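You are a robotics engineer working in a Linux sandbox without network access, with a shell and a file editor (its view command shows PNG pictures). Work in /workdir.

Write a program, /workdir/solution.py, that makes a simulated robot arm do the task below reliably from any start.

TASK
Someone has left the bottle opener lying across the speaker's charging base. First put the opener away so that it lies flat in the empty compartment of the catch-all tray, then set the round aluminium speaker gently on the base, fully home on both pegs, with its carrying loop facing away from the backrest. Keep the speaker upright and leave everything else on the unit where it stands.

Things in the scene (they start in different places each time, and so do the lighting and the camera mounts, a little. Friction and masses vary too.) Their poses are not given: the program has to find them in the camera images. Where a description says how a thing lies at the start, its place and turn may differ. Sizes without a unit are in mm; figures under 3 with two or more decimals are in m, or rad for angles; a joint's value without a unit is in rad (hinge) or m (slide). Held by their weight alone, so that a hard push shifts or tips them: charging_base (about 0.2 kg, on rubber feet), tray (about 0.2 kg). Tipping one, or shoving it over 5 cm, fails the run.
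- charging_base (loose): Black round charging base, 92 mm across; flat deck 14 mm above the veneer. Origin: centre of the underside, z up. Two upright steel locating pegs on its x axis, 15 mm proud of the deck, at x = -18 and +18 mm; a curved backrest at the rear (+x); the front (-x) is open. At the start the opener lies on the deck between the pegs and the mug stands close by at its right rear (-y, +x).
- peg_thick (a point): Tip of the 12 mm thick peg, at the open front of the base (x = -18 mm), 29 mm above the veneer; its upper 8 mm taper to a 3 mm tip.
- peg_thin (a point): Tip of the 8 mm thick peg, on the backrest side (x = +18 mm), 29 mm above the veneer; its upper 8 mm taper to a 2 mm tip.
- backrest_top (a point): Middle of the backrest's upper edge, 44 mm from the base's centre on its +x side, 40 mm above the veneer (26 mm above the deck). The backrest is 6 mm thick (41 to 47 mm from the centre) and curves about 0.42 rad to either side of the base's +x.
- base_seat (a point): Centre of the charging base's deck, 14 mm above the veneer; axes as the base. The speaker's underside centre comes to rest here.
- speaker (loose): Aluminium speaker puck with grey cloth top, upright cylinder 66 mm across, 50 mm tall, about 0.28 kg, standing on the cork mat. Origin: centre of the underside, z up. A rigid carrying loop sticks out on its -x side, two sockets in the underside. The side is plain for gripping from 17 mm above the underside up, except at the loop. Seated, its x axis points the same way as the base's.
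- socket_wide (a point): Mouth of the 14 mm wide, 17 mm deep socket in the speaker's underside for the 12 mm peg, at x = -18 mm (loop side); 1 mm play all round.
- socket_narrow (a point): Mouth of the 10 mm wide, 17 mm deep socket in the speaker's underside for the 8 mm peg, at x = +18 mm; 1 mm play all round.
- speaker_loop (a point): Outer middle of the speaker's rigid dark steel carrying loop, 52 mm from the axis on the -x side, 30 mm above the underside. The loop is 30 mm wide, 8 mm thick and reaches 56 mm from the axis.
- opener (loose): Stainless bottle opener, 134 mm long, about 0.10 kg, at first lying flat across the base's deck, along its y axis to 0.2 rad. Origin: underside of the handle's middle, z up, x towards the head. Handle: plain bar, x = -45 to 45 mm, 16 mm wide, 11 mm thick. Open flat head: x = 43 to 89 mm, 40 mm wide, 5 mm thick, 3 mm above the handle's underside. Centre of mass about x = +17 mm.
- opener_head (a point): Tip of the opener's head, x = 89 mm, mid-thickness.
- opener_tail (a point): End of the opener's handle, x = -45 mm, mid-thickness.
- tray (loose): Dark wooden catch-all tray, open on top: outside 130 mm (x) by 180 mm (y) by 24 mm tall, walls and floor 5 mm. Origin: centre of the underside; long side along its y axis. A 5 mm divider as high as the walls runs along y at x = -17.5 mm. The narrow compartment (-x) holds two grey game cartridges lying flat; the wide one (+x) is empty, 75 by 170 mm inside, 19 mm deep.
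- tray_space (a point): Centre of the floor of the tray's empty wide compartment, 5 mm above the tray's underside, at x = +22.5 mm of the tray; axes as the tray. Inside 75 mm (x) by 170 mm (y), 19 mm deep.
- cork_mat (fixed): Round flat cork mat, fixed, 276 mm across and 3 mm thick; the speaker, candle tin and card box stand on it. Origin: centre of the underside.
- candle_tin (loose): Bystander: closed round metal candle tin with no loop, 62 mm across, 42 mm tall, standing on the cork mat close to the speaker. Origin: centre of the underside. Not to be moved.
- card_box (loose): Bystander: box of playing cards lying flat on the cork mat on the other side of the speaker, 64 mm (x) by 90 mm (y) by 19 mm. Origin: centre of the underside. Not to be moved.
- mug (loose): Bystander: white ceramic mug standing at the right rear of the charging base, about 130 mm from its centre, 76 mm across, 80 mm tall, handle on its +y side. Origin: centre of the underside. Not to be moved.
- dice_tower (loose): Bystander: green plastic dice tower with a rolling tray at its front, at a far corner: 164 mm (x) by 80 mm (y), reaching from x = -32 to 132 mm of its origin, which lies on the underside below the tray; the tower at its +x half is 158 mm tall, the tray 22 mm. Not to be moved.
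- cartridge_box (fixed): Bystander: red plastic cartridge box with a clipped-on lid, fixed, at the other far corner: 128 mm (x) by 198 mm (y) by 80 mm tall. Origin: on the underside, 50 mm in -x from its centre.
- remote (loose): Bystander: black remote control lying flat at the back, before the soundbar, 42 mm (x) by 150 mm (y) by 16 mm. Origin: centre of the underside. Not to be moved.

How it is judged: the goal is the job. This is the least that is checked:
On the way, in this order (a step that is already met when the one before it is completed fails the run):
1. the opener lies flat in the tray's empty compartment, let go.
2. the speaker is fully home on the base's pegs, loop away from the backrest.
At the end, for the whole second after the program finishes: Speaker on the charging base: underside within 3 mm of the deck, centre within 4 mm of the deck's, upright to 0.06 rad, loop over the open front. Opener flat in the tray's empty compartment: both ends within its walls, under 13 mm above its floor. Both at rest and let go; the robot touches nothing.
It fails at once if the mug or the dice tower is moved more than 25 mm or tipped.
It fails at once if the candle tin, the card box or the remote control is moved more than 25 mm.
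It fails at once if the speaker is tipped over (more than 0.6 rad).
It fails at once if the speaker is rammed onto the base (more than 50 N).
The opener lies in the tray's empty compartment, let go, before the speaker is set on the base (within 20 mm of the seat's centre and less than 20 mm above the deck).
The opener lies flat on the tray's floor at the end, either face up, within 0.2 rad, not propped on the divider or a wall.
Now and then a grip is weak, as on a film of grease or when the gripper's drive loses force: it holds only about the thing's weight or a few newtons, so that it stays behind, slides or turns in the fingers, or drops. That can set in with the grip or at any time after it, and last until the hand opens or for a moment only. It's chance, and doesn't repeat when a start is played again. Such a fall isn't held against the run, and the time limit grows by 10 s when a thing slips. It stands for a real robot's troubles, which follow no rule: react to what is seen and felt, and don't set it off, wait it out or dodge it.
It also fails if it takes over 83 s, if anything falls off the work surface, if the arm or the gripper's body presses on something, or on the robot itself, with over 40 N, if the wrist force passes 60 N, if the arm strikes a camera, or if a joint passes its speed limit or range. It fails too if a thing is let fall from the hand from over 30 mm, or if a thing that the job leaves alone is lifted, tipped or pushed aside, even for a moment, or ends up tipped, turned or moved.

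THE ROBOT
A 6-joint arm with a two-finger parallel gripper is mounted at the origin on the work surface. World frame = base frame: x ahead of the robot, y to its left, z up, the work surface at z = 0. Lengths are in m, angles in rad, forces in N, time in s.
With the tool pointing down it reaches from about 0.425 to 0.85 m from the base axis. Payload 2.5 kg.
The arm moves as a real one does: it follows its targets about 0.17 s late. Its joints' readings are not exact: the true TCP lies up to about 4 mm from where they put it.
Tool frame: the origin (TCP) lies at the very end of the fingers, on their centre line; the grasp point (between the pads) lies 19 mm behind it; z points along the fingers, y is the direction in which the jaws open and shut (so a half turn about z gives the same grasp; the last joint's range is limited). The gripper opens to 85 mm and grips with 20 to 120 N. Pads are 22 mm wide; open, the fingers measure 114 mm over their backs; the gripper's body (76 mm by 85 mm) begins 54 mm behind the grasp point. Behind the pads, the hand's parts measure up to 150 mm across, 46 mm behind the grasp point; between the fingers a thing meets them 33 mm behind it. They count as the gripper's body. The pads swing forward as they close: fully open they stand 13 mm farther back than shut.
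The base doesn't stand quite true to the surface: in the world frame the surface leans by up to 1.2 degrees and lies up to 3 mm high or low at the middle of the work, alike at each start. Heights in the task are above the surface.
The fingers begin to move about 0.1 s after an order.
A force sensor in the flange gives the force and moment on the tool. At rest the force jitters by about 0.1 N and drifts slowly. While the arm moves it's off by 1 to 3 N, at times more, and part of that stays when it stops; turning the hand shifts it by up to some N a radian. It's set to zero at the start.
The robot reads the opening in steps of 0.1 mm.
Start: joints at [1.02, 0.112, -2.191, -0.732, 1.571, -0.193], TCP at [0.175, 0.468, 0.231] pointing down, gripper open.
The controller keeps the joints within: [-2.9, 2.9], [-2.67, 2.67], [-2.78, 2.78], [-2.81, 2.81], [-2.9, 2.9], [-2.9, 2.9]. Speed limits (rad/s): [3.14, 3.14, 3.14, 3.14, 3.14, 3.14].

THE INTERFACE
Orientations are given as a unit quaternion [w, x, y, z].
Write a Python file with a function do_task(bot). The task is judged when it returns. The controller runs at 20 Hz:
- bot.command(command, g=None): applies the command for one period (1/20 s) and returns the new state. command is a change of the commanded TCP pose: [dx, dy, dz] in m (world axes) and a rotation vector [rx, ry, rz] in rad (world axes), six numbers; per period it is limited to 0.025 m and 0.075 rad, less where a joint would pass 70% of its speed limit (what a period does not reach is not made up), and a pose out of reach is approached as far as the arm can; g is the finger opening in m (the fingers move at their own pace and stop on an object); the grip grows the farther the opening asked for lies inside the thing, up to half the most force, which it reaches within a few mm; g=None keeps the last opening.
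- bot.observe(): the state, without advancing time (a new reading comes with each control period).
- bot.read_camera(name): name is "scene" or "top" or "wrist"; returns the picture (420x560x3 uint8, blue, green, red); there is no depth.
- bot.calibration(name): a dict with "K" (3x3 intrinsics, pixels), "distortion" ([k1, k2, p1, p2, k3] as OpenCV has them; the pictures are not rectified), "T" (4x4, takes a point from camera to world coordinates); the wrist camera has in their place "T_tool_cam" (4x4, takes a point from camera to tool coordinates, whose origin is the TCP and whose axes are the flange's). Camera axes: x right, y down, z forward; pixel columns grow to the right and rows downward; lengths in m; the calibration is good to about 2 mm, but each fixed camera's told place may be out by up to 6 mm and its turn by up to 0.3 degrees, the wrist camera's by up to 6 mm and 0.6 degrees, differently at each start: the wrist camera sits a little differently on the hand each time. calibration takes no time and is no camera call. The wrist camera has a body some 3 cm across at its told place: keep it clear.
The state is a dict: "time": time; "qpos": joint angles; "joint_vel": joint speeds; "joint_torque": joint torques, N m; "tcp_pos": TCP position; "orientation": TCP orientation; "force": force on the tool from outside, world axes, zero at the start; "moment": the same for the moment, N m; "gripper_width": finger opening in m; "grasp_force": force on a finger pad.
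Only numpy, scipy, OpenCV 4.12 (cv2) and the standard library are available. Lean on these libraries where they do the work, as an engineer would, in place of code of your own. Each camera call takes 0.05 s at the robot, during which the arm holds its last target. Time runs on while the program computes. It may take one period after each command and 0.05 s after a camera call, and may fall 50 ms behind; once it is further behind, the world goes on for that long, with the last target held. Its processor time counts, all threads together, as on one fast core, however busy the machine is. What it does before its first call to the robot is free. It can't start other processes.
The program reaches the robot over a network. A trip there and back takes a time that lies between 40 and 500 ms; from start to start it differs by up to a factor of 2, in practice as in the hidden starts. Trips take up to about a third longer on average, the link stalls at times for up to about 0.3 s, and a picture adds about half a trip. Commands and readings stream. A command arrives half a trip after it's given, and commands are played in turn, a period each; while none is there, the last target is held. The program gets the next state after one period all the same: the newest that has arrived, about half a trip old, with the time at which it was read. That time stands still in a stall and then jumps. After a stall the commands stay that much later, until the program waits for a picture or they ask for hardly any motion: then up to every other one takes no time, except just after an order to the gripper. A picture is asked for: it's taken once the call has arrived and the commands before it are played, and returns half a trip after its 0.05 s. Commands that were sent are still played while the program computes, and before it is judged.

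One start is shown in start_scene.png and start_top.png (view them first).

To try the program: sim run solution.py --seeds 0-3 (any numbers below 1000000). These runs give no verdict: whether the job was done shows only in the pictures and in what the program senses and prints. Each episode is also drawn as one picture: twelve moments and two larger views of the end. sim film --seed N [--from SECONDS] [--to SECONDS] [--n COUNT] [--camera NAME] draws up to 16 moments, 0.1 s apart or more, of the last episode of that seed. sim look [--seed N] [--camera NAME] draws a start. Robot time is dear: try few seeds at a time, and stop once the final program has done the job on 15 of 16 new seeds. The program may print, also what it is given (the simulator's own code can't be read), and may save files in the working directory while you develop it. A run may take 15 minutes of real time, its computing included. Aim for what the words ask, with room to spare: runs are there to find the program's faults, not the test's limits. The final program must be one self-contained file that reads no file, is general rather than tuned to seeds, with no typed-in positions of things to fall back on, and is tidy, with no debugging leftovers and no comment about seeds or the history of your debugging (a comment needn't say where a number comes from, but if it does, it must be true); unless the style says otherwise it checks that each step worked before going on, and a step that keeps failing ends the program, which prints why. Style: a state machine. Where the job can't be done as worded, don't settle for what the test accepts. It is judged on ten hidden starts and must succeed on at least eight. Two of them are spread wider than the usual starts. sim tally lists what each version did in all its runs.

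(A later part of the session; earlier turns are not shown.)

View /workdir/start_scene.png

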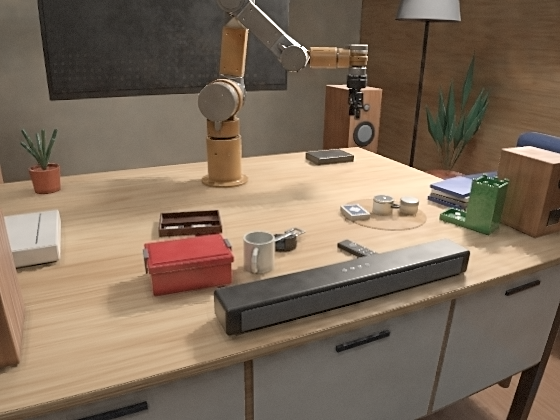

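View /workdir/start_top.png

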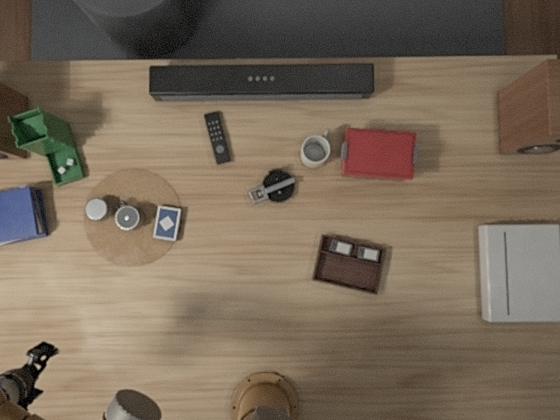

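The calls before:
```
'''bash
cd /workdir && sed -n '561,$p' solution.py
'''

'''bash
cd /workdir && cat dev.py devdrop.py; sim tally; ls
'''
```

```text
        self.fit([speaker], reaches=(2.5, 2))
        return speaker

    def find_cans(self, view, near, radius):
        """Grey discs within `radius`, as (likeness to the speaker, pose), the likeliest first."""
        p = self.plan(view, near, radius + 0.05, near[2] + 0.049)
        grey, where, cans = p.blue.clip(0, 0.4) - p.red.clip(-0.3, 0.1), p.near(near, radius), []
        for _ in range(3):
            score, pose = p.match(grey, disc(0.032), 0.042, 0.03, where)
            where &= ~p.near(pose, 0.055)
            if score > 0.4:
                _, pose = self.vote(view, SPEAKER_TOP, self.resting(pose, near[2]), {0: (MM, 5), 1: (MM, 5), 2: (3 * MM, 5)})
                axes = {0: (MM, 1), 1: (MM, 1), 3: (0.03, 4)}
                _, pose = best([self.vote(view, LOOP, turned(pose, yaw), axes) for yaw in turns(32)])
                cans.append(self.vote(view, SPEAKER, pose, {0: (MM, 2), 1: (MM, 2), 2: (3 * MM, 2), 3: (0.03, 2)}))
        return sorted(cans, key=lambda can: -can[0])


# ---------------------------------------------------------------- clearance

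def discs(pose, rows):
    """Obstacle discs (x, y, radius, top) in the world, from rows in a thing's frame, in mm."""
    rows = np.array(rows, float) * MM
    return np.c_[place(pose, rows[:, [0, 1, 3]]), rows[:, 2]][:, [0, 1, 3, 2]]


BASE_DISCS = ([(0, 0, 46, 10), (-18, 0, 6, 29), (18, 0, 4, 29)]
              + [(*(44 * heading(a)[:2]), 3.5, 40) for a in np.linspace(-0.38, 0.38, 7)])
LOOP_DISCS = [(x, y, 4, 34) for x in (-30, -38, -46) for y in (-11, 11)] + [(-52, 0, 4, 34)]
TRAY_DISCS = ([(x, y, 2.5, 24) for x in (-62.5, -17.5, 62.5) for y in range(-88, 89, 8)]
              + [(x, y, 2.5, 24) for x in range(-60, 61, 8) for y in (-87.5, 87.5)])


def clearance(hand, opening, obstacles):
    """Least sideways gap between the hand at this pose and the obstacles that reach up to it."""
    side, tips = opening / 2 / MM, tip_setback(opening) / MM
    parts = [(x, sign * (side + 4), 4, tips) for x in (-7, 0, 7) for sign in (-1, 1)]
    parts += [(0, sign * (side + 6), 9, tips + 12) for sign in (-1, 1)]
    parts += [(0, -55, 20, 65), (0, 55, 20, 65), (0, 0, 50, 73), (80, 25, 25, 120)]
    parts = discs(hand, parts)
    gaps = np.linalg.norm(parts[:, None, :2] - obstacles[:, :2], axis=2) - parts[:, 2:3] - obstacles[:, 2]
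    return gaps[parts[:, 3:] < obstacles[:, 3] + 0.003].min(initial=1.0)


def sweep(start, goal, shares):
    """Poses on the way between two poses, swinging about the robot's base."""
    a, b = (np.r_[np.hypot(p[0], p[1]), azimuth(p), p[2:]] for p in (start, goal))
    q = a + np.asarray(shares)[:, None] * (b - a)
    return np.c_[q[:, 0] * np.cos(q[:, 1]), q[:, 0] * np.sin(q[:, 1]), q[:, 2:]]


def highest_on_way(start, goal, half_width, obstacles):
    path = sweep(start, goal, np.linspace(0, 1, 60))
    gaps = np.linalg.norm(path[:, None, :2] - obstacles[:, :2], axis=2).min(axis=0) - obstacles[:, 2]
    return obstacles[gaps < half_width, 3].max(initial=0.0)


# ---------------------------------------------------------------- motion

class Arm:
    """Streams smooth motions and watches the grip meanwhile."""

    def __init__(self, bot):
        self.bot = bot
        self.state = bot.observe()
        self.target = hand_pose(self.state)
        self.slack = 0.01           # how far the arm may rest from the target; at first it sags
        self.grip_width = None      # set while a thing is held
        self.delay = 0.4            # from an order to word of its effect

    def step(self, pose=None, opening=None):
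        pose = self.target if pose is None else pose
        turn = Rotation.from_matrix(matrix(pose)[:3, :3] @ matrix(self.target)[:3, :3].T).as_rotvec()
        self.state = self.bot.command([*(pose[:3] - self.target[:3]), *turn], opening)
        self.target = pose
        if self.grip_width is not None and self.state["gripper_width"] < self.grip_width - 0.005:
            self.grip_width = None
            raise Slipped

    def hold(self, seconds, opening=None):
        for _ in range(round(seconds / PERIOD)):
            self.step(opening=opening)

    def wrist_angle(self, pose):
        """The last joint's angle at a pose."""
        now = hand_pose(self.state)
        return wrap(self.state["qpos"][5] + azimuth(pose) - azimuth(now) - pose[3] + now[3])

    def reachable(self, pose):
        return abs(self.wrist_angle(pose)) < WRIST_LIMIT

    def turn_to(self, pose):
        """The change of yaw that leads to a pose without passing the last joint's stop."""
        return azimuth(pose) - azimuth(self.target) - self.wrist_angle(pose) + self.wrist_angle(self.target)

    def path(self, goal, speed):
        start, goal = self.target, np.array(goal)
        turn, swing = self.turn_to(goal), azimuth(goal) - azimuth(start)
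        goal[3] = start[3] + turn
        length = np.linalg.norm(np.diff(sweep(start, goal, np.linspace(0, 1, 9))[:, :3], axis=0), axis=1).sum()
        seconds = max(length / speed, abs(turn) / 1.4, abs(turn - swing) / 1.9,
                      np.linalg.norm(goal[4:] - start[4:]) / 0.5, PERIOD)
        ramp = np.hanning(2 + int(np.clip(speed * 20, 2, 7)))[1:-1]
        shares = np.cumsum(np.convolve(np.ones(int(np.ceil(seconds / PERIOD))), ramp))
        return sweep(start, goal, shares / shares[-1])

    def move(self, goal, speed=0.35, opening=None):
        for pose in self.path(goal, speed):
            self.step(pose, opening)

    def rise(self, z, speed=0.2, opening=None):
        if z > self.target[2]:
            self.move([*self.target[:2], z, *self.target[3:]], speed, opening)

    def settle(self):
        """Wait until the arm is at rest, and return the force felt there.

        The pose measured at rest is taken as the commanded one, so that small errors do not add up.
        """
        self.hold(0.25)
        still = []
        for _ in range(30):
            stamp = self.state["time"]
            self.step()
            arrived = np.linalg.norm(self.state["tcp_pos"] - self.target[:3]) < self.slack
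            if not arrived or np.abs(self.state["joint_vel"]).max() > 0.02:
                still = []
            elif self.state["time"] > stamp:
                still.append(self.state["force"])
            if len(still) == 3:
                self.target, self.slack = hand_pose(self.state), 0.0025
                return np.mean(still, axis=0)
        return self.state["force"]

    def look(self):
        """Come to rest and take a wrist picture."""
        self.settle()
        before = self.state["time"]
        image = self.bot.read_camera("wrist")
        self.state = self.bot.observe()
        self.delay = 0.7 * self.delay + 0.3 * (0.15 + min(self.state["time"] - before, 0.8))
        return View(image, hand_pose(self.state))

    def lower(self, goal, limit, overrun=0.005):
        """Feel the way to a pose; stop and return True if pushed back with more than `limit` N."""
        rest = self.settle()
        way = list(self.path(goal, overrun / self.delay))
        for pose in way + way[-1:] * round(self.delay / PERIOD):
            self.step(pose)
            if self.state["force"][2] - rest[2] > limit:
                self.step(np.array([*pose[:2], self.state["tcp_pos"][2], *pose[3:]]))
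                return True
        return False

    def jaws(self, opening):
        """Order an opening and wait until the fingers have stopped."""
        self.hold(self.delay, opening)
        widths = []
        while len(widths) < 40 and (len(widths) < 4 or np.ptp(widths[-4:]) > 0.0003):
            stamp = self.state["time"]
            self.step()
            if self.state["time"] > stamp:
                widths.append(self.state["gripper_width"])

    def grip(self, width):
        """Close on a thing of this width; True if it is held firmly."""
        self.jaws(max(width - 0.015, 0.0))
        held = abs(self.state["gripper_width"] - width) < 0.005 and self.firm()
        self.grip_width = self.state["gripper_width"] if held else None
        return held

    def firm(self):
        return self.state["grasp_force"] > 25

    def release(self, opening):
        self.grip_width = None
        self.jaws(opening)


# ---------------------------------------------------------------- the job

class Job:
    """Each state is a method that returns the next state, or None when the job is done."""

    def __init__(self, bot):
        self.bot = bot
        self.arm = Arm(bot)
        self.camera = WristCamera(bot.calibration("wrist"))
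        self.poses = {}         # the things' latest known poses
        self.tall = None        # cartridge box and dice tower, as obstacle discs
        self.start_view = None  # shows the pads against another background
        self.tray_view = None   # kept for refitting once the camera is calibrated
        self.in_hand = None     # pose of the held thing relative to the hand
        self.held = None        # its name
        self.visits = Counter()
        self.repeating = False

    def run(self):
        state = self.survey
        while state:
            self.visits[state] += 1
            if self.visits[state] > MAX_TRIES:
                raise Abort(f"'{state.__name__}' failed {MAX_TRIES} times")
            self.say(state.__name__)
            try:
                following = state()
            except Slipped:
                following = self.recover
            state, self.repeating = following, following == state

    def say(self, text):
        print(f"{self.arm.state['time']:5.1f} s  {text}")

    def retry(self, reason, state):
        self.say("  " + reason)
        return state

    # ---- helpers

    def obstacles(self, without=()):
        shapes = {"mug": [(0, 0, 42, 80)], "tin": [(0, 0, 31, 45)], "tray": TRAY_DISCS,
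                  "speaker": [(0, 0, 33, 50)] + LOOP_DISCS, "base": BASE_DISCS}
        return np.vstack([self.tall] + [discs(self.poses[name], rows)
                                        for name, rows in shapes.items() if name not in without])

    def travel(self, goal, opening):
        """Move the empty hand to a pose, over anything in the way."""
        safe = highest_on_way(self.arm.target, goal, 0.075, self.obstacles()) + 0.02
        self.arm.rise(safe)
        if goal[2] < safe:
            self.arm.move([*goal[:2], safe, *goal[3:]], opening=opening)
        self.arm.move(goal, opening=opening)

    def carry(self, goal):
        """Move the held speaker to a hand pose, just high enough to clear what is in the way."""
        obstacles = self.obstacles(without=["speaker"])
        safe = max(highest_on_way(self.arm.target, goal, 0.08, obstacles) + 0.018 - self.in_hand[2], goal[2])
        self.arm.rise(safe, 0.15)
        self.arm.move([*goal[:2], safe, *goal[3:]], 0.3)

    def hand_for(self, pose):
        """Hand pose that brings the held thing to a pose."""
        return to_pose(matrix(pose) @ np.linalg.inv(matrix(self.in_hand)))

    def viewpoint(self, point, yaw, z, lead):
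        """Hand pose that puts the camera `lead` beyond a point along the yaw, as nearly as the arm can."""
        pose = np.array([*(point[:2] + lead * heading(yaw)[:2]), z, yaw, *self.camera.lean])
        pose = local(pose, *-self.camera.mount()[:2, 3])
        pose[:2] *= max(1.0, MIN_RADIUS / np.hypot(*pose[:2]))
        return pose

    def inspect(self, point, yaws, z, lead):
        """Look at a point with the open hand, at the yaw that is quickest to reach and suits the arm."""
        def cost(pose):
            astray = np.linalg.norm(place(pose, self.camera.mount()[:3, 3])[:2] - point[:2]) - lead
            return abs(self.arm.turn_to(pose)) + 50 * astray + 10 * (not self.arm.reachable(pose))

        self.travel(min((self.viewpoint(point, yaw, z, lead) for yaw in yaws), key=cost), OPEN)
        return self.arm.look()

    def any_yaw(self):
        """Yaws to look from; a state that is being repeated looks from a new side."""
        return self.arm.target[3] + (turns(16)[3:-2] if self.repeating else turns(16))

    def opener_grasp(self):
        """Hand pose for the opener: near its balance, clear of the pegs, the camera over its head if it can be."""
        opener, obstacles = self.poses["opener"], self.obstacles()
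        options = []
        for x in np.arange(-0.030, 0.0301, 0.002):
            for yaw in (0.0, np.pi):
                hand = local(opener, x, 0, OPENER_GRIP_HEIGHT, yaw)
                if self.arm.reachable(hand):
                    gap = min(clearance(hand, opening, obstacles) for opening in (OPENER_WIDTH, OPENER_JAWS))
                    options.append((8 * min(gap, 0.003) - abs(x - OPENER_BALANCE) - 0.002 * yaw, hand))
        return best(options)[1]

    def opener_release(self):
        """Hand pose that lays the held opener in the middle of the empty compartment."""
        options = []
        for yaw in (-np.pi / 2, np.pi / 2):
            hand = self.hand_for(local(local(self.poses["tray"], *TRAY_SPACE, yaw), -OPENER_MIDDLE))
            gap = clearance(hand, OPENER_JAWS, self.obstacles(without=["tray"]))
            options.append((300 * min(gap, 0.02) - abs(self.arm.turn_to(hand)) - 100 * (not self.arm.reachable(hand)), hand))
        return best(options)[1]

    def speaker_grasp(self):
        """Hand pose for the speaker that suits both where it stands and the base, the loop in view if it can be."""
        speaker, seat = self.poses["speaker"], local(self.poses["base"], z=DECK)
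        others = self.obstacles(without=["speaker"])
        height = SPEAKER_GRIP_HEIGHT - tip_setback(SPEAKER_WIDTH)
        options = []
        for yaw in turns(72):
            hands = [local(pose, z=height, yaw=yaw) for pose in (speaker, seat)]
            if all(self.arm.reachable(hand) for hand in hands):
                gap = min(clearance(hand, opening, np.vstack([others, discs(pose, LOOP_DISCS)]))
                          for hand, pose in zip(hands, (speaker, seat)) for opening in (SPEAKER_WIDTH, SPEAKER_JAWS))
                options.append((min(gap, 0.008) - 0.001 * abs(yaw - np.pi), hands[0]))
        return best(options)[1]

    def in_tray(self, opener):
        corners = [[-0.045, 0, 0], [0.089, -0.02, 0], [0.089, 0.02, 0]]
        corners = place(relative(local(self.poses["tray"], *TRAY_SPACE), opener), corners)
        return (np.abs(corners) < [0.040, 0.087, 0.009]).all()

    def is_home(self, speaker):
        """Judged at the speaker's top, which is what the camera sees."""
        offset = relative(local(self.poses["base"], z=DECK + SPEAKER_HEIGHT), local(speaker, z=SPEAKER_HEIGHT))
        return (np.abs(offset) < [0.004, 0.004, 0.0035, 0.15, 0.06, 0.06]).all()

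    # ---- states

    def survey(self):
        self.poses, self.tall = survey(self.bot.read_camera("top"), self.bot.calibration("top"))
        self.start_view = View(self.bot.read_camera("wrist"), self.arm.target)
        return self.locate_tray

    def locate_tray(self):
        camera = self.camera
        view = self.inspect(self.poses["tray"], self.any_yaw(), 0.19, 0.05)
        pads = Thing(PADS, np.zeros(6), [self.start_view, view], Thing.FIXED, held=True)
        camera.fit([pads], calibrate=True, reaches=(20, 10, 4, 2))
        tray = Thing(TRAY, camera.find_tray(view, self.poses["tray"]), [view])
        camera.fit([pads, tray], calibrate=True, reaches=(2.5, 2))
        self.poses["tray"], self.tray_view = tray.pose, view
        if tray.support < 0.5:
            return self.retry("the tray's rim is not clear", self.locate_tray)
        return self.locate_base

    def locate_base(self):
        """Measure the base and the opener from two sides, which also completes the camera's calibration."""
        camera, rough = self.camera, self.poses["base"]
        first = self.inspect(rough, rough[3] + turns(2), 0.14, 0.015)
        base = camera.find_base(first, rough, loaded_base_shape, rough[3] + np.linspace(-0.3, 0.3, 7))
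        score, opener = camera.find_opener(first, local(base, z=DECK), 0.06)
        if score < 0.5:
            return self.retry("no opener seen on the base", self.locate_base)

        yaw, lead = (opener[3], 0.045) if self.arm.reachable(opener) else (opener[3] + np.pi, 0.02)
        views = [first, self.inspect(base, [yaw], 0.12, lead)]
        across = np.concatenate([opener[3] + side + np.linspace(-0.3, 0.3, 13) for side in (-np.pi / 2, np.pi / 2)])
        pads = Thing(PADS, np.zeros(6), views + [self.start_view, self.tray_view], Thing.FIXED, held=True)
        base = Thing(BASE, camera.face_backrest(views, base, across), views, Thing.SMALL)
        opener = Thing(OPENER, opener, views, Thing.SMALL)
        camera.fit([pads, base, opener], calibrate=True, reaches=(10, 6, 3))
        tray = Thing(TRAY, camera.find_tray(self.tray_view, self.poses["tray"]), [self.tray_view])
        base, opener = (Thing(thing.model, thing.pose, views, Thing.SMALL) for thing in (base, opener))
        camera.fit([pads, base, opener, tray], calibrate=True, reaches=(2.5, 2))
        if min(thing.support for thing in (pads, base, opener, tray)) < 0.5:
            return self.retry("the models do not fit the pictures", self.locate_base)
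        base, opener = camera.level(base.pose, DECK), camera.level(opener.pose, 0.007)
        opener[2] += DECK - relative(base, opener)[2]
        self.poses.update(base=base, opener=opener, tray=tray.pose)
        return self.grasp_opener

    def grasp_opener(self):
        arm, hand = self.arm, self.opener_grasp()
        self.travel(local(hand, z=0.05), OPENER_JAWS)
        arm.move(local(hand, z=0.018), 0.12)
        if arm.lower(hand, 4.0, 0.005):
            if arm.target[2] > hand[2] + 0.005:
                arm.rise(hand[2] + 0.04)
                return self.retry("the fingers met something on the way down", self.locate_opener)
            arm.rise(arm.target[2] + 0.0035, 0.05)
        if not arm.grip(OPENER_WIDTH):
            arm.release(OPENER_JAWS)
            arm.rise(hand[2] + 0.04)
            return self.retry("no firm grip on the opener", self.locate_opener)
        self.held, self.in_hand = "opener", relative(hand, self.poses["opener"])
        return self.stow_opener

    def stow_opener(self):
        arm, hand = self.arm, self.opener_release()
        height = max(highest_on_way(arm.target, hand, 0.085, self.obstacles()) + 0.035, hand[2] + 0.07)
        arm.rise(arm.target[2] + 0.025, 0.08)
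        arm.rise(height)
        arm.move([*hand[:2], height, *hand[3:]])
        held = Thing(OPENER, self.in_hand, [arm.look()], Thing.LOOSE, held=True)
        self.camera.fit([held])
        level = arm.firm() and held.support > 0.4 and abs(held.pose[5]) < 0.12
        if level:
            arm.move(local(hand, z=0.012), 0.12)
        floor = local(hand, z=-0.007)
        touched = arm.lower(floor, 3.0, 0.003 if level else 0.006)
        if touched and arm.target[2] > hand[2] + (0.009 if level else 0.005):
            self.say("  the opener has turned in the fingers: easing the grip so that it lays itself flat")
            arm.jaws(OPENER_WIDTH - 0.0007)
            arm.lower(floor, 6.0, 0.003)
        elif touched and level:
            self.poses["tray"][2] += arm.target[2] - hand[2] - 0.002     # one end touches first
        arm.release(OPENER_JAWS - 0.004)
        self.poses["opener"] = to_pose(matrix(hand) @ matrix(self.in_hand))
        arm.rise(hand[2] + 0.04, 0.12)
        return self.check_opener

    def check_opener(self):
        space = local(self.poses["tray"], *TRAY_SPACE)
        view = self.inspect(space, [self.arm.target[3]], 0.12, 0.06)
        _, guess = self.camera.find_opener(view, space, 0.05)
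        opener = Thing(OPENER, guess, [view], Thing.LOOSE)
        self.camera.fit([opener])
        if opener.support < 0.4 or not self.in_tray(opener.pose):
            return self.retry("the opener does not lie flat in the compartment", self.locate_opener)
        return self.locate_speaker

    def locate_opener(self):
        """Find the opener again, wherever it has come to lie."""
        near = local(self.poses["opener"], OPENER_MIDDLE)
        near[2] = self.poses["base"][2] + 0.005
        first = self.inspect(near, self.any_yaw(), 0.22, 0.07)
        score, guess = self.camera.find_opener(first, near, 0.13)
        if score < 0.4:
            return self.retry("the opener is not in sight", self.locate_opener)
        middle = local(guess, OPENER_MIDDLE)
        second = self.inspect(middle, guess[3] + turns(2), 0.12, 0.05)
        opener = Thing(OPENER, self.camera.find_opener(second, middle, 0.03)[1], [first, second], Thing.LOOSE)
        self.camera.fit([opener], reaches=(12, 8, 5, 3, 2, 2))
        if opener.support < 0.4:
            return self.retry("the opener's outline is not clear", self.locate_opener)
        pose = self.poses["opener"] = self.camera.level(opener.pose, 0.007)
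        across = heading(pose[3] + np.pi / 2)[:2]
        pitch = (opener.pose[4:] - pose[4:]) @ across
        if abs(pitch) > 0.08:       # propped up on something: the hand has to lean with it
            pose[4:] += pitch * across
        return self.locate_speaker if self.in_tray(opener.pose) else self.grasp_opener

    def locate_speaker(self):
        camera, near = self.camera, self.poses["speaker"]
        first = self.inspect(near, self.any_yaw(), 0.18, 0.05)
        cans = camera.find_cans(first, near, 0.13)
        if not cans or cans[0][0] < 2.1:
            return self.retry("no upright speaker in sight", self.locate_speaker)
        guess = self.poses["speaker"] = cans[0][1]
        if np.linalg.norm(guess[:2] - self.poses["tin"][:2]) < 0.025:     # the top camera mixed them up
            self.poses["tin"] = near
        for _, can in cans[1:]:
            if np.linalg.norm(can[:2] - self.poses["tin"][:2]) < 0.025:
                self.poses["tin"] = camera.resting(can, guess[2])

        second = self.inspect(guess, [self.speaker_grasp()[3]], 0.11, 0.035)
        speaker = Thing(SPEAKER, guess, [first, second], Thing.LOOSE)
        camera.fit([speaker], reaches=(5, 3, 2))
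        if np.linalg.norm(speaker.pose[4:] - camera.lean) < 0.15:       # not propped up on anything
            speaker = Thing(SPEAKER, camera.level(speaker.pose, SPEAKER_HEIGHT), speaker.views)
            camera.fit([speaker], reaches=(3, 2, 2))
        if speaker.support < 0.6:
            return self.retry("the speaker's outline is not clear", self.locate_speaker)
        self.poses["speaker"] = speaker.pose
        return None if self.is_home(speaker.pose) else self.grasp_speaker

    def grasp_speaker(self):
        arm, hand = self.arm, self.speaker_grasp()
        self.travel(local(hand, z=0.045), SPEAKER_JAWS)
        if arm.lower(hand, 6.0, 0.012):
            arm.rise(hand[2] + 0.05)
            return self.retry("the fingers met something on the way down", self.locate_speaker)
        self.held, self.in_hand = "speaker", relative(hand, self.poses["speaker"])
        if not arm.grip(SPEAKER_WIDTH):
            return self.retry("no firm grip on the speaker", self.put_back)
        return self.lift_speaker

    def lift_speaker(self):
        arm = self.arm
        arm.move(local(arm.target, z=0.012), 0.05)
        held = self.camera.find_held_speaker(arm.look(), self.in_hand)
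        if not arm.firm() or held.support < 0.4 or self.in_hand[2] - held.pose[2] > 0.004:
            return self.retry("the speaker is not held fast", self.put_back)
        self.in_hand = held.pose
        return self.carry_speaker

    def put_back(self):
        """Set the speaker down where it was picked up, to take it afresh."""
        arm, hand = self.arm, self.hand_for(self.poses["speaker"])
        if np.linalg.norm(hand[:2] - arm.target[:2]) > 0.01:
            self.carry(local(hand, z=0.045))
        arm.lower(hand, 4.0)
        arm.release(SPEAKER_JAWS)
        arm.rise(arm.target[2] + 0.05)
        return self.locate_speaker

    def carry_speaker(self):
        """Bring the speaker beside the base, and measure both in one picture."""
        arm, camera, base = self.arm, self.camera, self.poses["base"]
        self.carry(self.viewpoint(base, base[3] - self.in_hand[3], base[2] + 0.08, 0.004))
        view = arm.look()
        held = camera.find_held_speaker(view, self.in_hand)
        if held.support < 0.4:
            return self.retry("the speaker has shifted in the hand", self.put_back)
        self.in_hand = held.pose
        seen = camera.find_bare_base(view, base)
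        if seen.support < 0.55:
            return self.retry("the base is not clear", self.carry_speaker)
        self.poses["base"] = seen.pose
        return self.seat_speaker

    def seat_speaker(self):
        arm, seat = self.arm, local(self.poses["base"], z=DECK)

        def hand(height):
            return self.hand_for(local(seat, z=height))

        above = hand(0.04)
        arm.move([*above[:2], max(above[2], arm.target[2]), *above[3:]], 0.2)
        arm.move(hand(PEG_HEIGHT + 0.005), 0.1)
        if not arm.lower(hand(0.004), 4.0, 0.0035):
            arm.lower(hand(-0.003), 3.5, 0.0015)
        if arm.target[2] > hand(0.003)[2]:
            view = arm.look()
            self.in_hand = self.camera.find_held_speaker(view, self.in_hand).pose
            if view.hand[2] > hand(0.004)[2]:
                arm.move(hand(0.04), 0.08)
                again = self.carry_speaker if self.visits[self.seat_speaker] % 2 else self.put_back
                return self.retry("the speaker stopped short of the deck", again)
        arm.release(SPEAKER_JAWS)
        arm.rise(arm.target[2] + 0.045, 0.12)
        return self.check_speaker

    def check_speaker(self):
        seat = local(self.poses["base"], z=DECK)
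        view = self.inspect(seat, [self.arm.target[3]], 0.11, 0.04)
        _, guess = self.camera.vote(view, SPEAKER, seat, {0: (MM, 5), 1: (MM, 5), 2: (3 * MM, 5), 3: (0.04, 3)})
        speaker = Thing(SPEAKER, guess, [view], Thing.SMALL)
        self.camera.fit([speaker], reaches=(3, 2, 2))
        self.poses["speaker"] = speaker.pose
        if speaker.support < 0.55 or not self.is_home(speaker.pose):
            return self.retry("the speaker is not home", self.locate_speaker)
        return None

    def recover(self):
        """The held thing is gone: look for it below where the hand was."""
        pose = to_pose(matrix(hand_pose(self.arm.state)) @ matrix(self.in_hand))
        self.poses[self.held] = self.camera.resting(pose, self.poses["base"][2] + 0.005)
        self.arm.rise(0.1)
        if self.held == "opener":
            return self.retry("the opener slipped", self.locate_opener)
        over_base = np.linalg.norm(pose[:2] - self.poses["base"][:2]) < 0.01
        return self.retry("the speaker slipped", self.check_speaker if over_base else self.locate_speaker)


def do_task(bot):
    job = Job(bot)
    try:
        job.run()
        job.say("done: the opener is in the tray and the speaker is home")
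    except Abort as reason:
        job.say(f"giving up: {reason}")
```

```text
import sys,pickle,glob,time,traceback,os
sys.path.insert(0,'/workdir')
import importlib,solution as S
import numpy as np
np.set_printoptions(precision=1,suppress=True,linewidth=160)
NAMES={id(getattr(S,n)):n for n in('PADS','TRAY','BASE','BARE_BASE','OPENER','SPEAKER','SPEAKER_TOP')}
class Rec:
    def __init__(s,bot): s.bot=bot; s.log=[]; s.pics=[]; s.tag=''
    def __getattr__(s,n): return getattr(s.bot,n)
    def command(s,c,g=None):
        st=s.bot.command(c,g); s.log.append((s.tag,s.job.arm.target.copy(),g,st)); return st
    def read_camera(s,n):
        im=s.bot.read_camera(n); s.pics.append((s.tag,n,im,s.bot.observe())); return im
def do_task(bot):
    r=Rec(bot); fits=[]
    ofit=S.WristCamera.fit; osay=S.Job.say; oinit=S.Job.__init__
    def fit(self,things,**k):
        t0=time.process_time(); e0=self.errors.copy(); ofit(self,things,**k)
        for t in things:
            if t.model is not S.PADS or t.support<0.8: print('        ',NAMES[id(t.model)],'held' if t.held else '',t.pose*1e3,'moved',(t.pose-t.guess)[:4]*1e3,'sup %.2f'%t.support,'cpu %.2f'%(time.process_time()-t0))
            fits.append((r.tag,NAMES[id(t.model)],t.guess,t.spread,t.pose,t.held,t.support,[(v.image,v.hand) for v in t.views],e0,self.errors.copy()))
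        if k.get('calibrate'): print('         errors',self.errors*1e3)
    def say(self,t):
        if t[0]!=' ': r.tag=t
        osay(self,t)
    def init(self,b): oinit(self,b); r.job=self
    olow=S.Arm.lower
    def lower(self,goal,*a):
        n=len(r.log); hit=olow(self,goal,*a); F=np.array([l[3]['force'] for l in r.log[n:]]); F=F-F[7]
        print('         lower hit',hit,'z %.1f above goal %.1f'%(self.target[2]*1e3,(self.target[2]-goal[2])*1e3),'maxF',np.abs(F[7:]).max(0)); return hit
    S.Arm.lower=lower
    if os.path.exists('/workdir/touch'): S.OPENER_GRIP_HEIGHT=-0.003
    og,osg=S.Job.opener_grasp,S.Job.speaker_grasp
    def opener_grasp(self):
        h=og(self); print('         opener grip x %.0f gap %.1f q6 %.2f'%(S.relative(self.poses['opener'],h)[0]*1e3,1e3*min(S.clearance(h,w,self.obstacles()) for w in(.016,S.OPENER_JAWS)),self.arm.wrist_angle(h))); return h
    def speaker_grasp(self):
        h=osg(self); print('         speaker grip yaw %.2f gap %.1f'%(S.relative(self.poses['speaker'],h)[3],1e3*S.clearance(h,S.SPEAKER_JAWS,self.obstacles(['speaker'])))); return h
    S.Job.opener_grasp,S.Job.speaker_grasp=opener_grasp,speaker_grasp
    S.WristCamera.fit=fit; S.Job.say=say; S.Job.__init__=init
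    try: S.do_task(r)
    except Exception: traceback.print_exc(file=sys.stdout)
    S.Job.opener_grasp,S.Job.speaker_grasp=og,osg; S.Arm.lower=olow; S.WristCamera.fit=ofit; S.Job.say=osay; S.Job.__init__=oinit
    name='/workdir/d/r%d_%d.pkl'%(int(time.time())%100000,os.getpid()%1000+np.random.default_rng().integers(1000)*1000)
    pickle.dump(dict(cal={n:bot.calibration(n) for n in('top','wrist')},log=r.log,pics=r.pics,fits=fits,poses=r.job.poses,tall=r.job.tall),open(name,'wb')); print(name,'delay %.2f'%r.job.arm.delay)
import sys; sys.path.insert(0,'/workdir')
import dev, numpy as np
class Dropper:
    "test only: lets go of each thing once, part of the way through its carry"
    def __init__(s,bot): s.bot=bot; s.g=None; s.n=0; s.done=set(); s.start=None; s.rng=np.random.default_rng(); s.dist=s.rng.uniform(0.05,0.22)
    def __getattr__(s,n): return getattr(s.bot,n)
    def command(s,c,g=None):
        if g is not None: s.g=g
        st=s.bot.observe(); what=st['gripper_width']>0.04
        if st['grasp_force']>30 and s.n==0:
            if s.start is None: s.start=st['tcp_pos']
            if what not in s.done and np.linalg.norm((st['tcp_pos']-s.start)[:2])>s.dist:
                s.done.add(what); s.n=7; s.w=st['gripper_width']+0.005; print('   DROP at',st['tcp_pos']*1e3)
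        elif s.n==0: s.start=None
        if s.n>0: s.n-=1; g=s.w if s.n else s.g
        return s.bot.command(c,g)
def do_task(bot): dev.do_task(Dropper(bot))
version 1, p0.py: 1 runs, on seeds 0; peak wrist force 2 N, highest fall 0 mm, largest shift of a thing to be left alone 0 mm
version 2, p1.py: 3 runs, on seeds 0,8,25; peak wrist force 2 N, highest fall 0 mm, largest shift of a thing to be left alone 0 mm
version 3, dev.py: 3 runs, on seeds 0; peak wrist force 31 N, highest fall 0 mm, largest shift of a thing to be left alone 0 mm
version 4, devtouch.py: 4 runs, on seeds 1-4; peak wrist force 28 N, highest fall 0 mm, largest shift of a thing to be left alone 0 mm
version 5, dev.py: 4 runs, on seeds 2,4-6; peak wrist force 16 N, highest fall 0 mm, largest shift of a thing to be left alone 0 mm
version 6, dev.py: 4 runs, on seeds 2,4,7-8; peak wrist force 21 N, highest fall 0 mm, largest shift of a thing to be left alone 0 mm
version 7, devdrop.py: 4 runs, on seeds 9-12; peak wrist force 31 N, highest fall 140 mm, largest shift of a thing to be left alone 2 mm
The program as it stands hasn't run.
arm.py
d
dev.py
devdrop.py
devtouch.py
geo.py
gold.py
m.png
m0.png
m1.png
m2.png
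p0.py
p1.py
pics
refit.py
show.py
solution.py
start_scene.png
start_top.png
t1.py
t10.py
t11.py
t12.py
t2.py
t3.py
t4.py
t5.py
t6.py
t7.py
t8.py
t9.py
top.py
tops
vis.py
```

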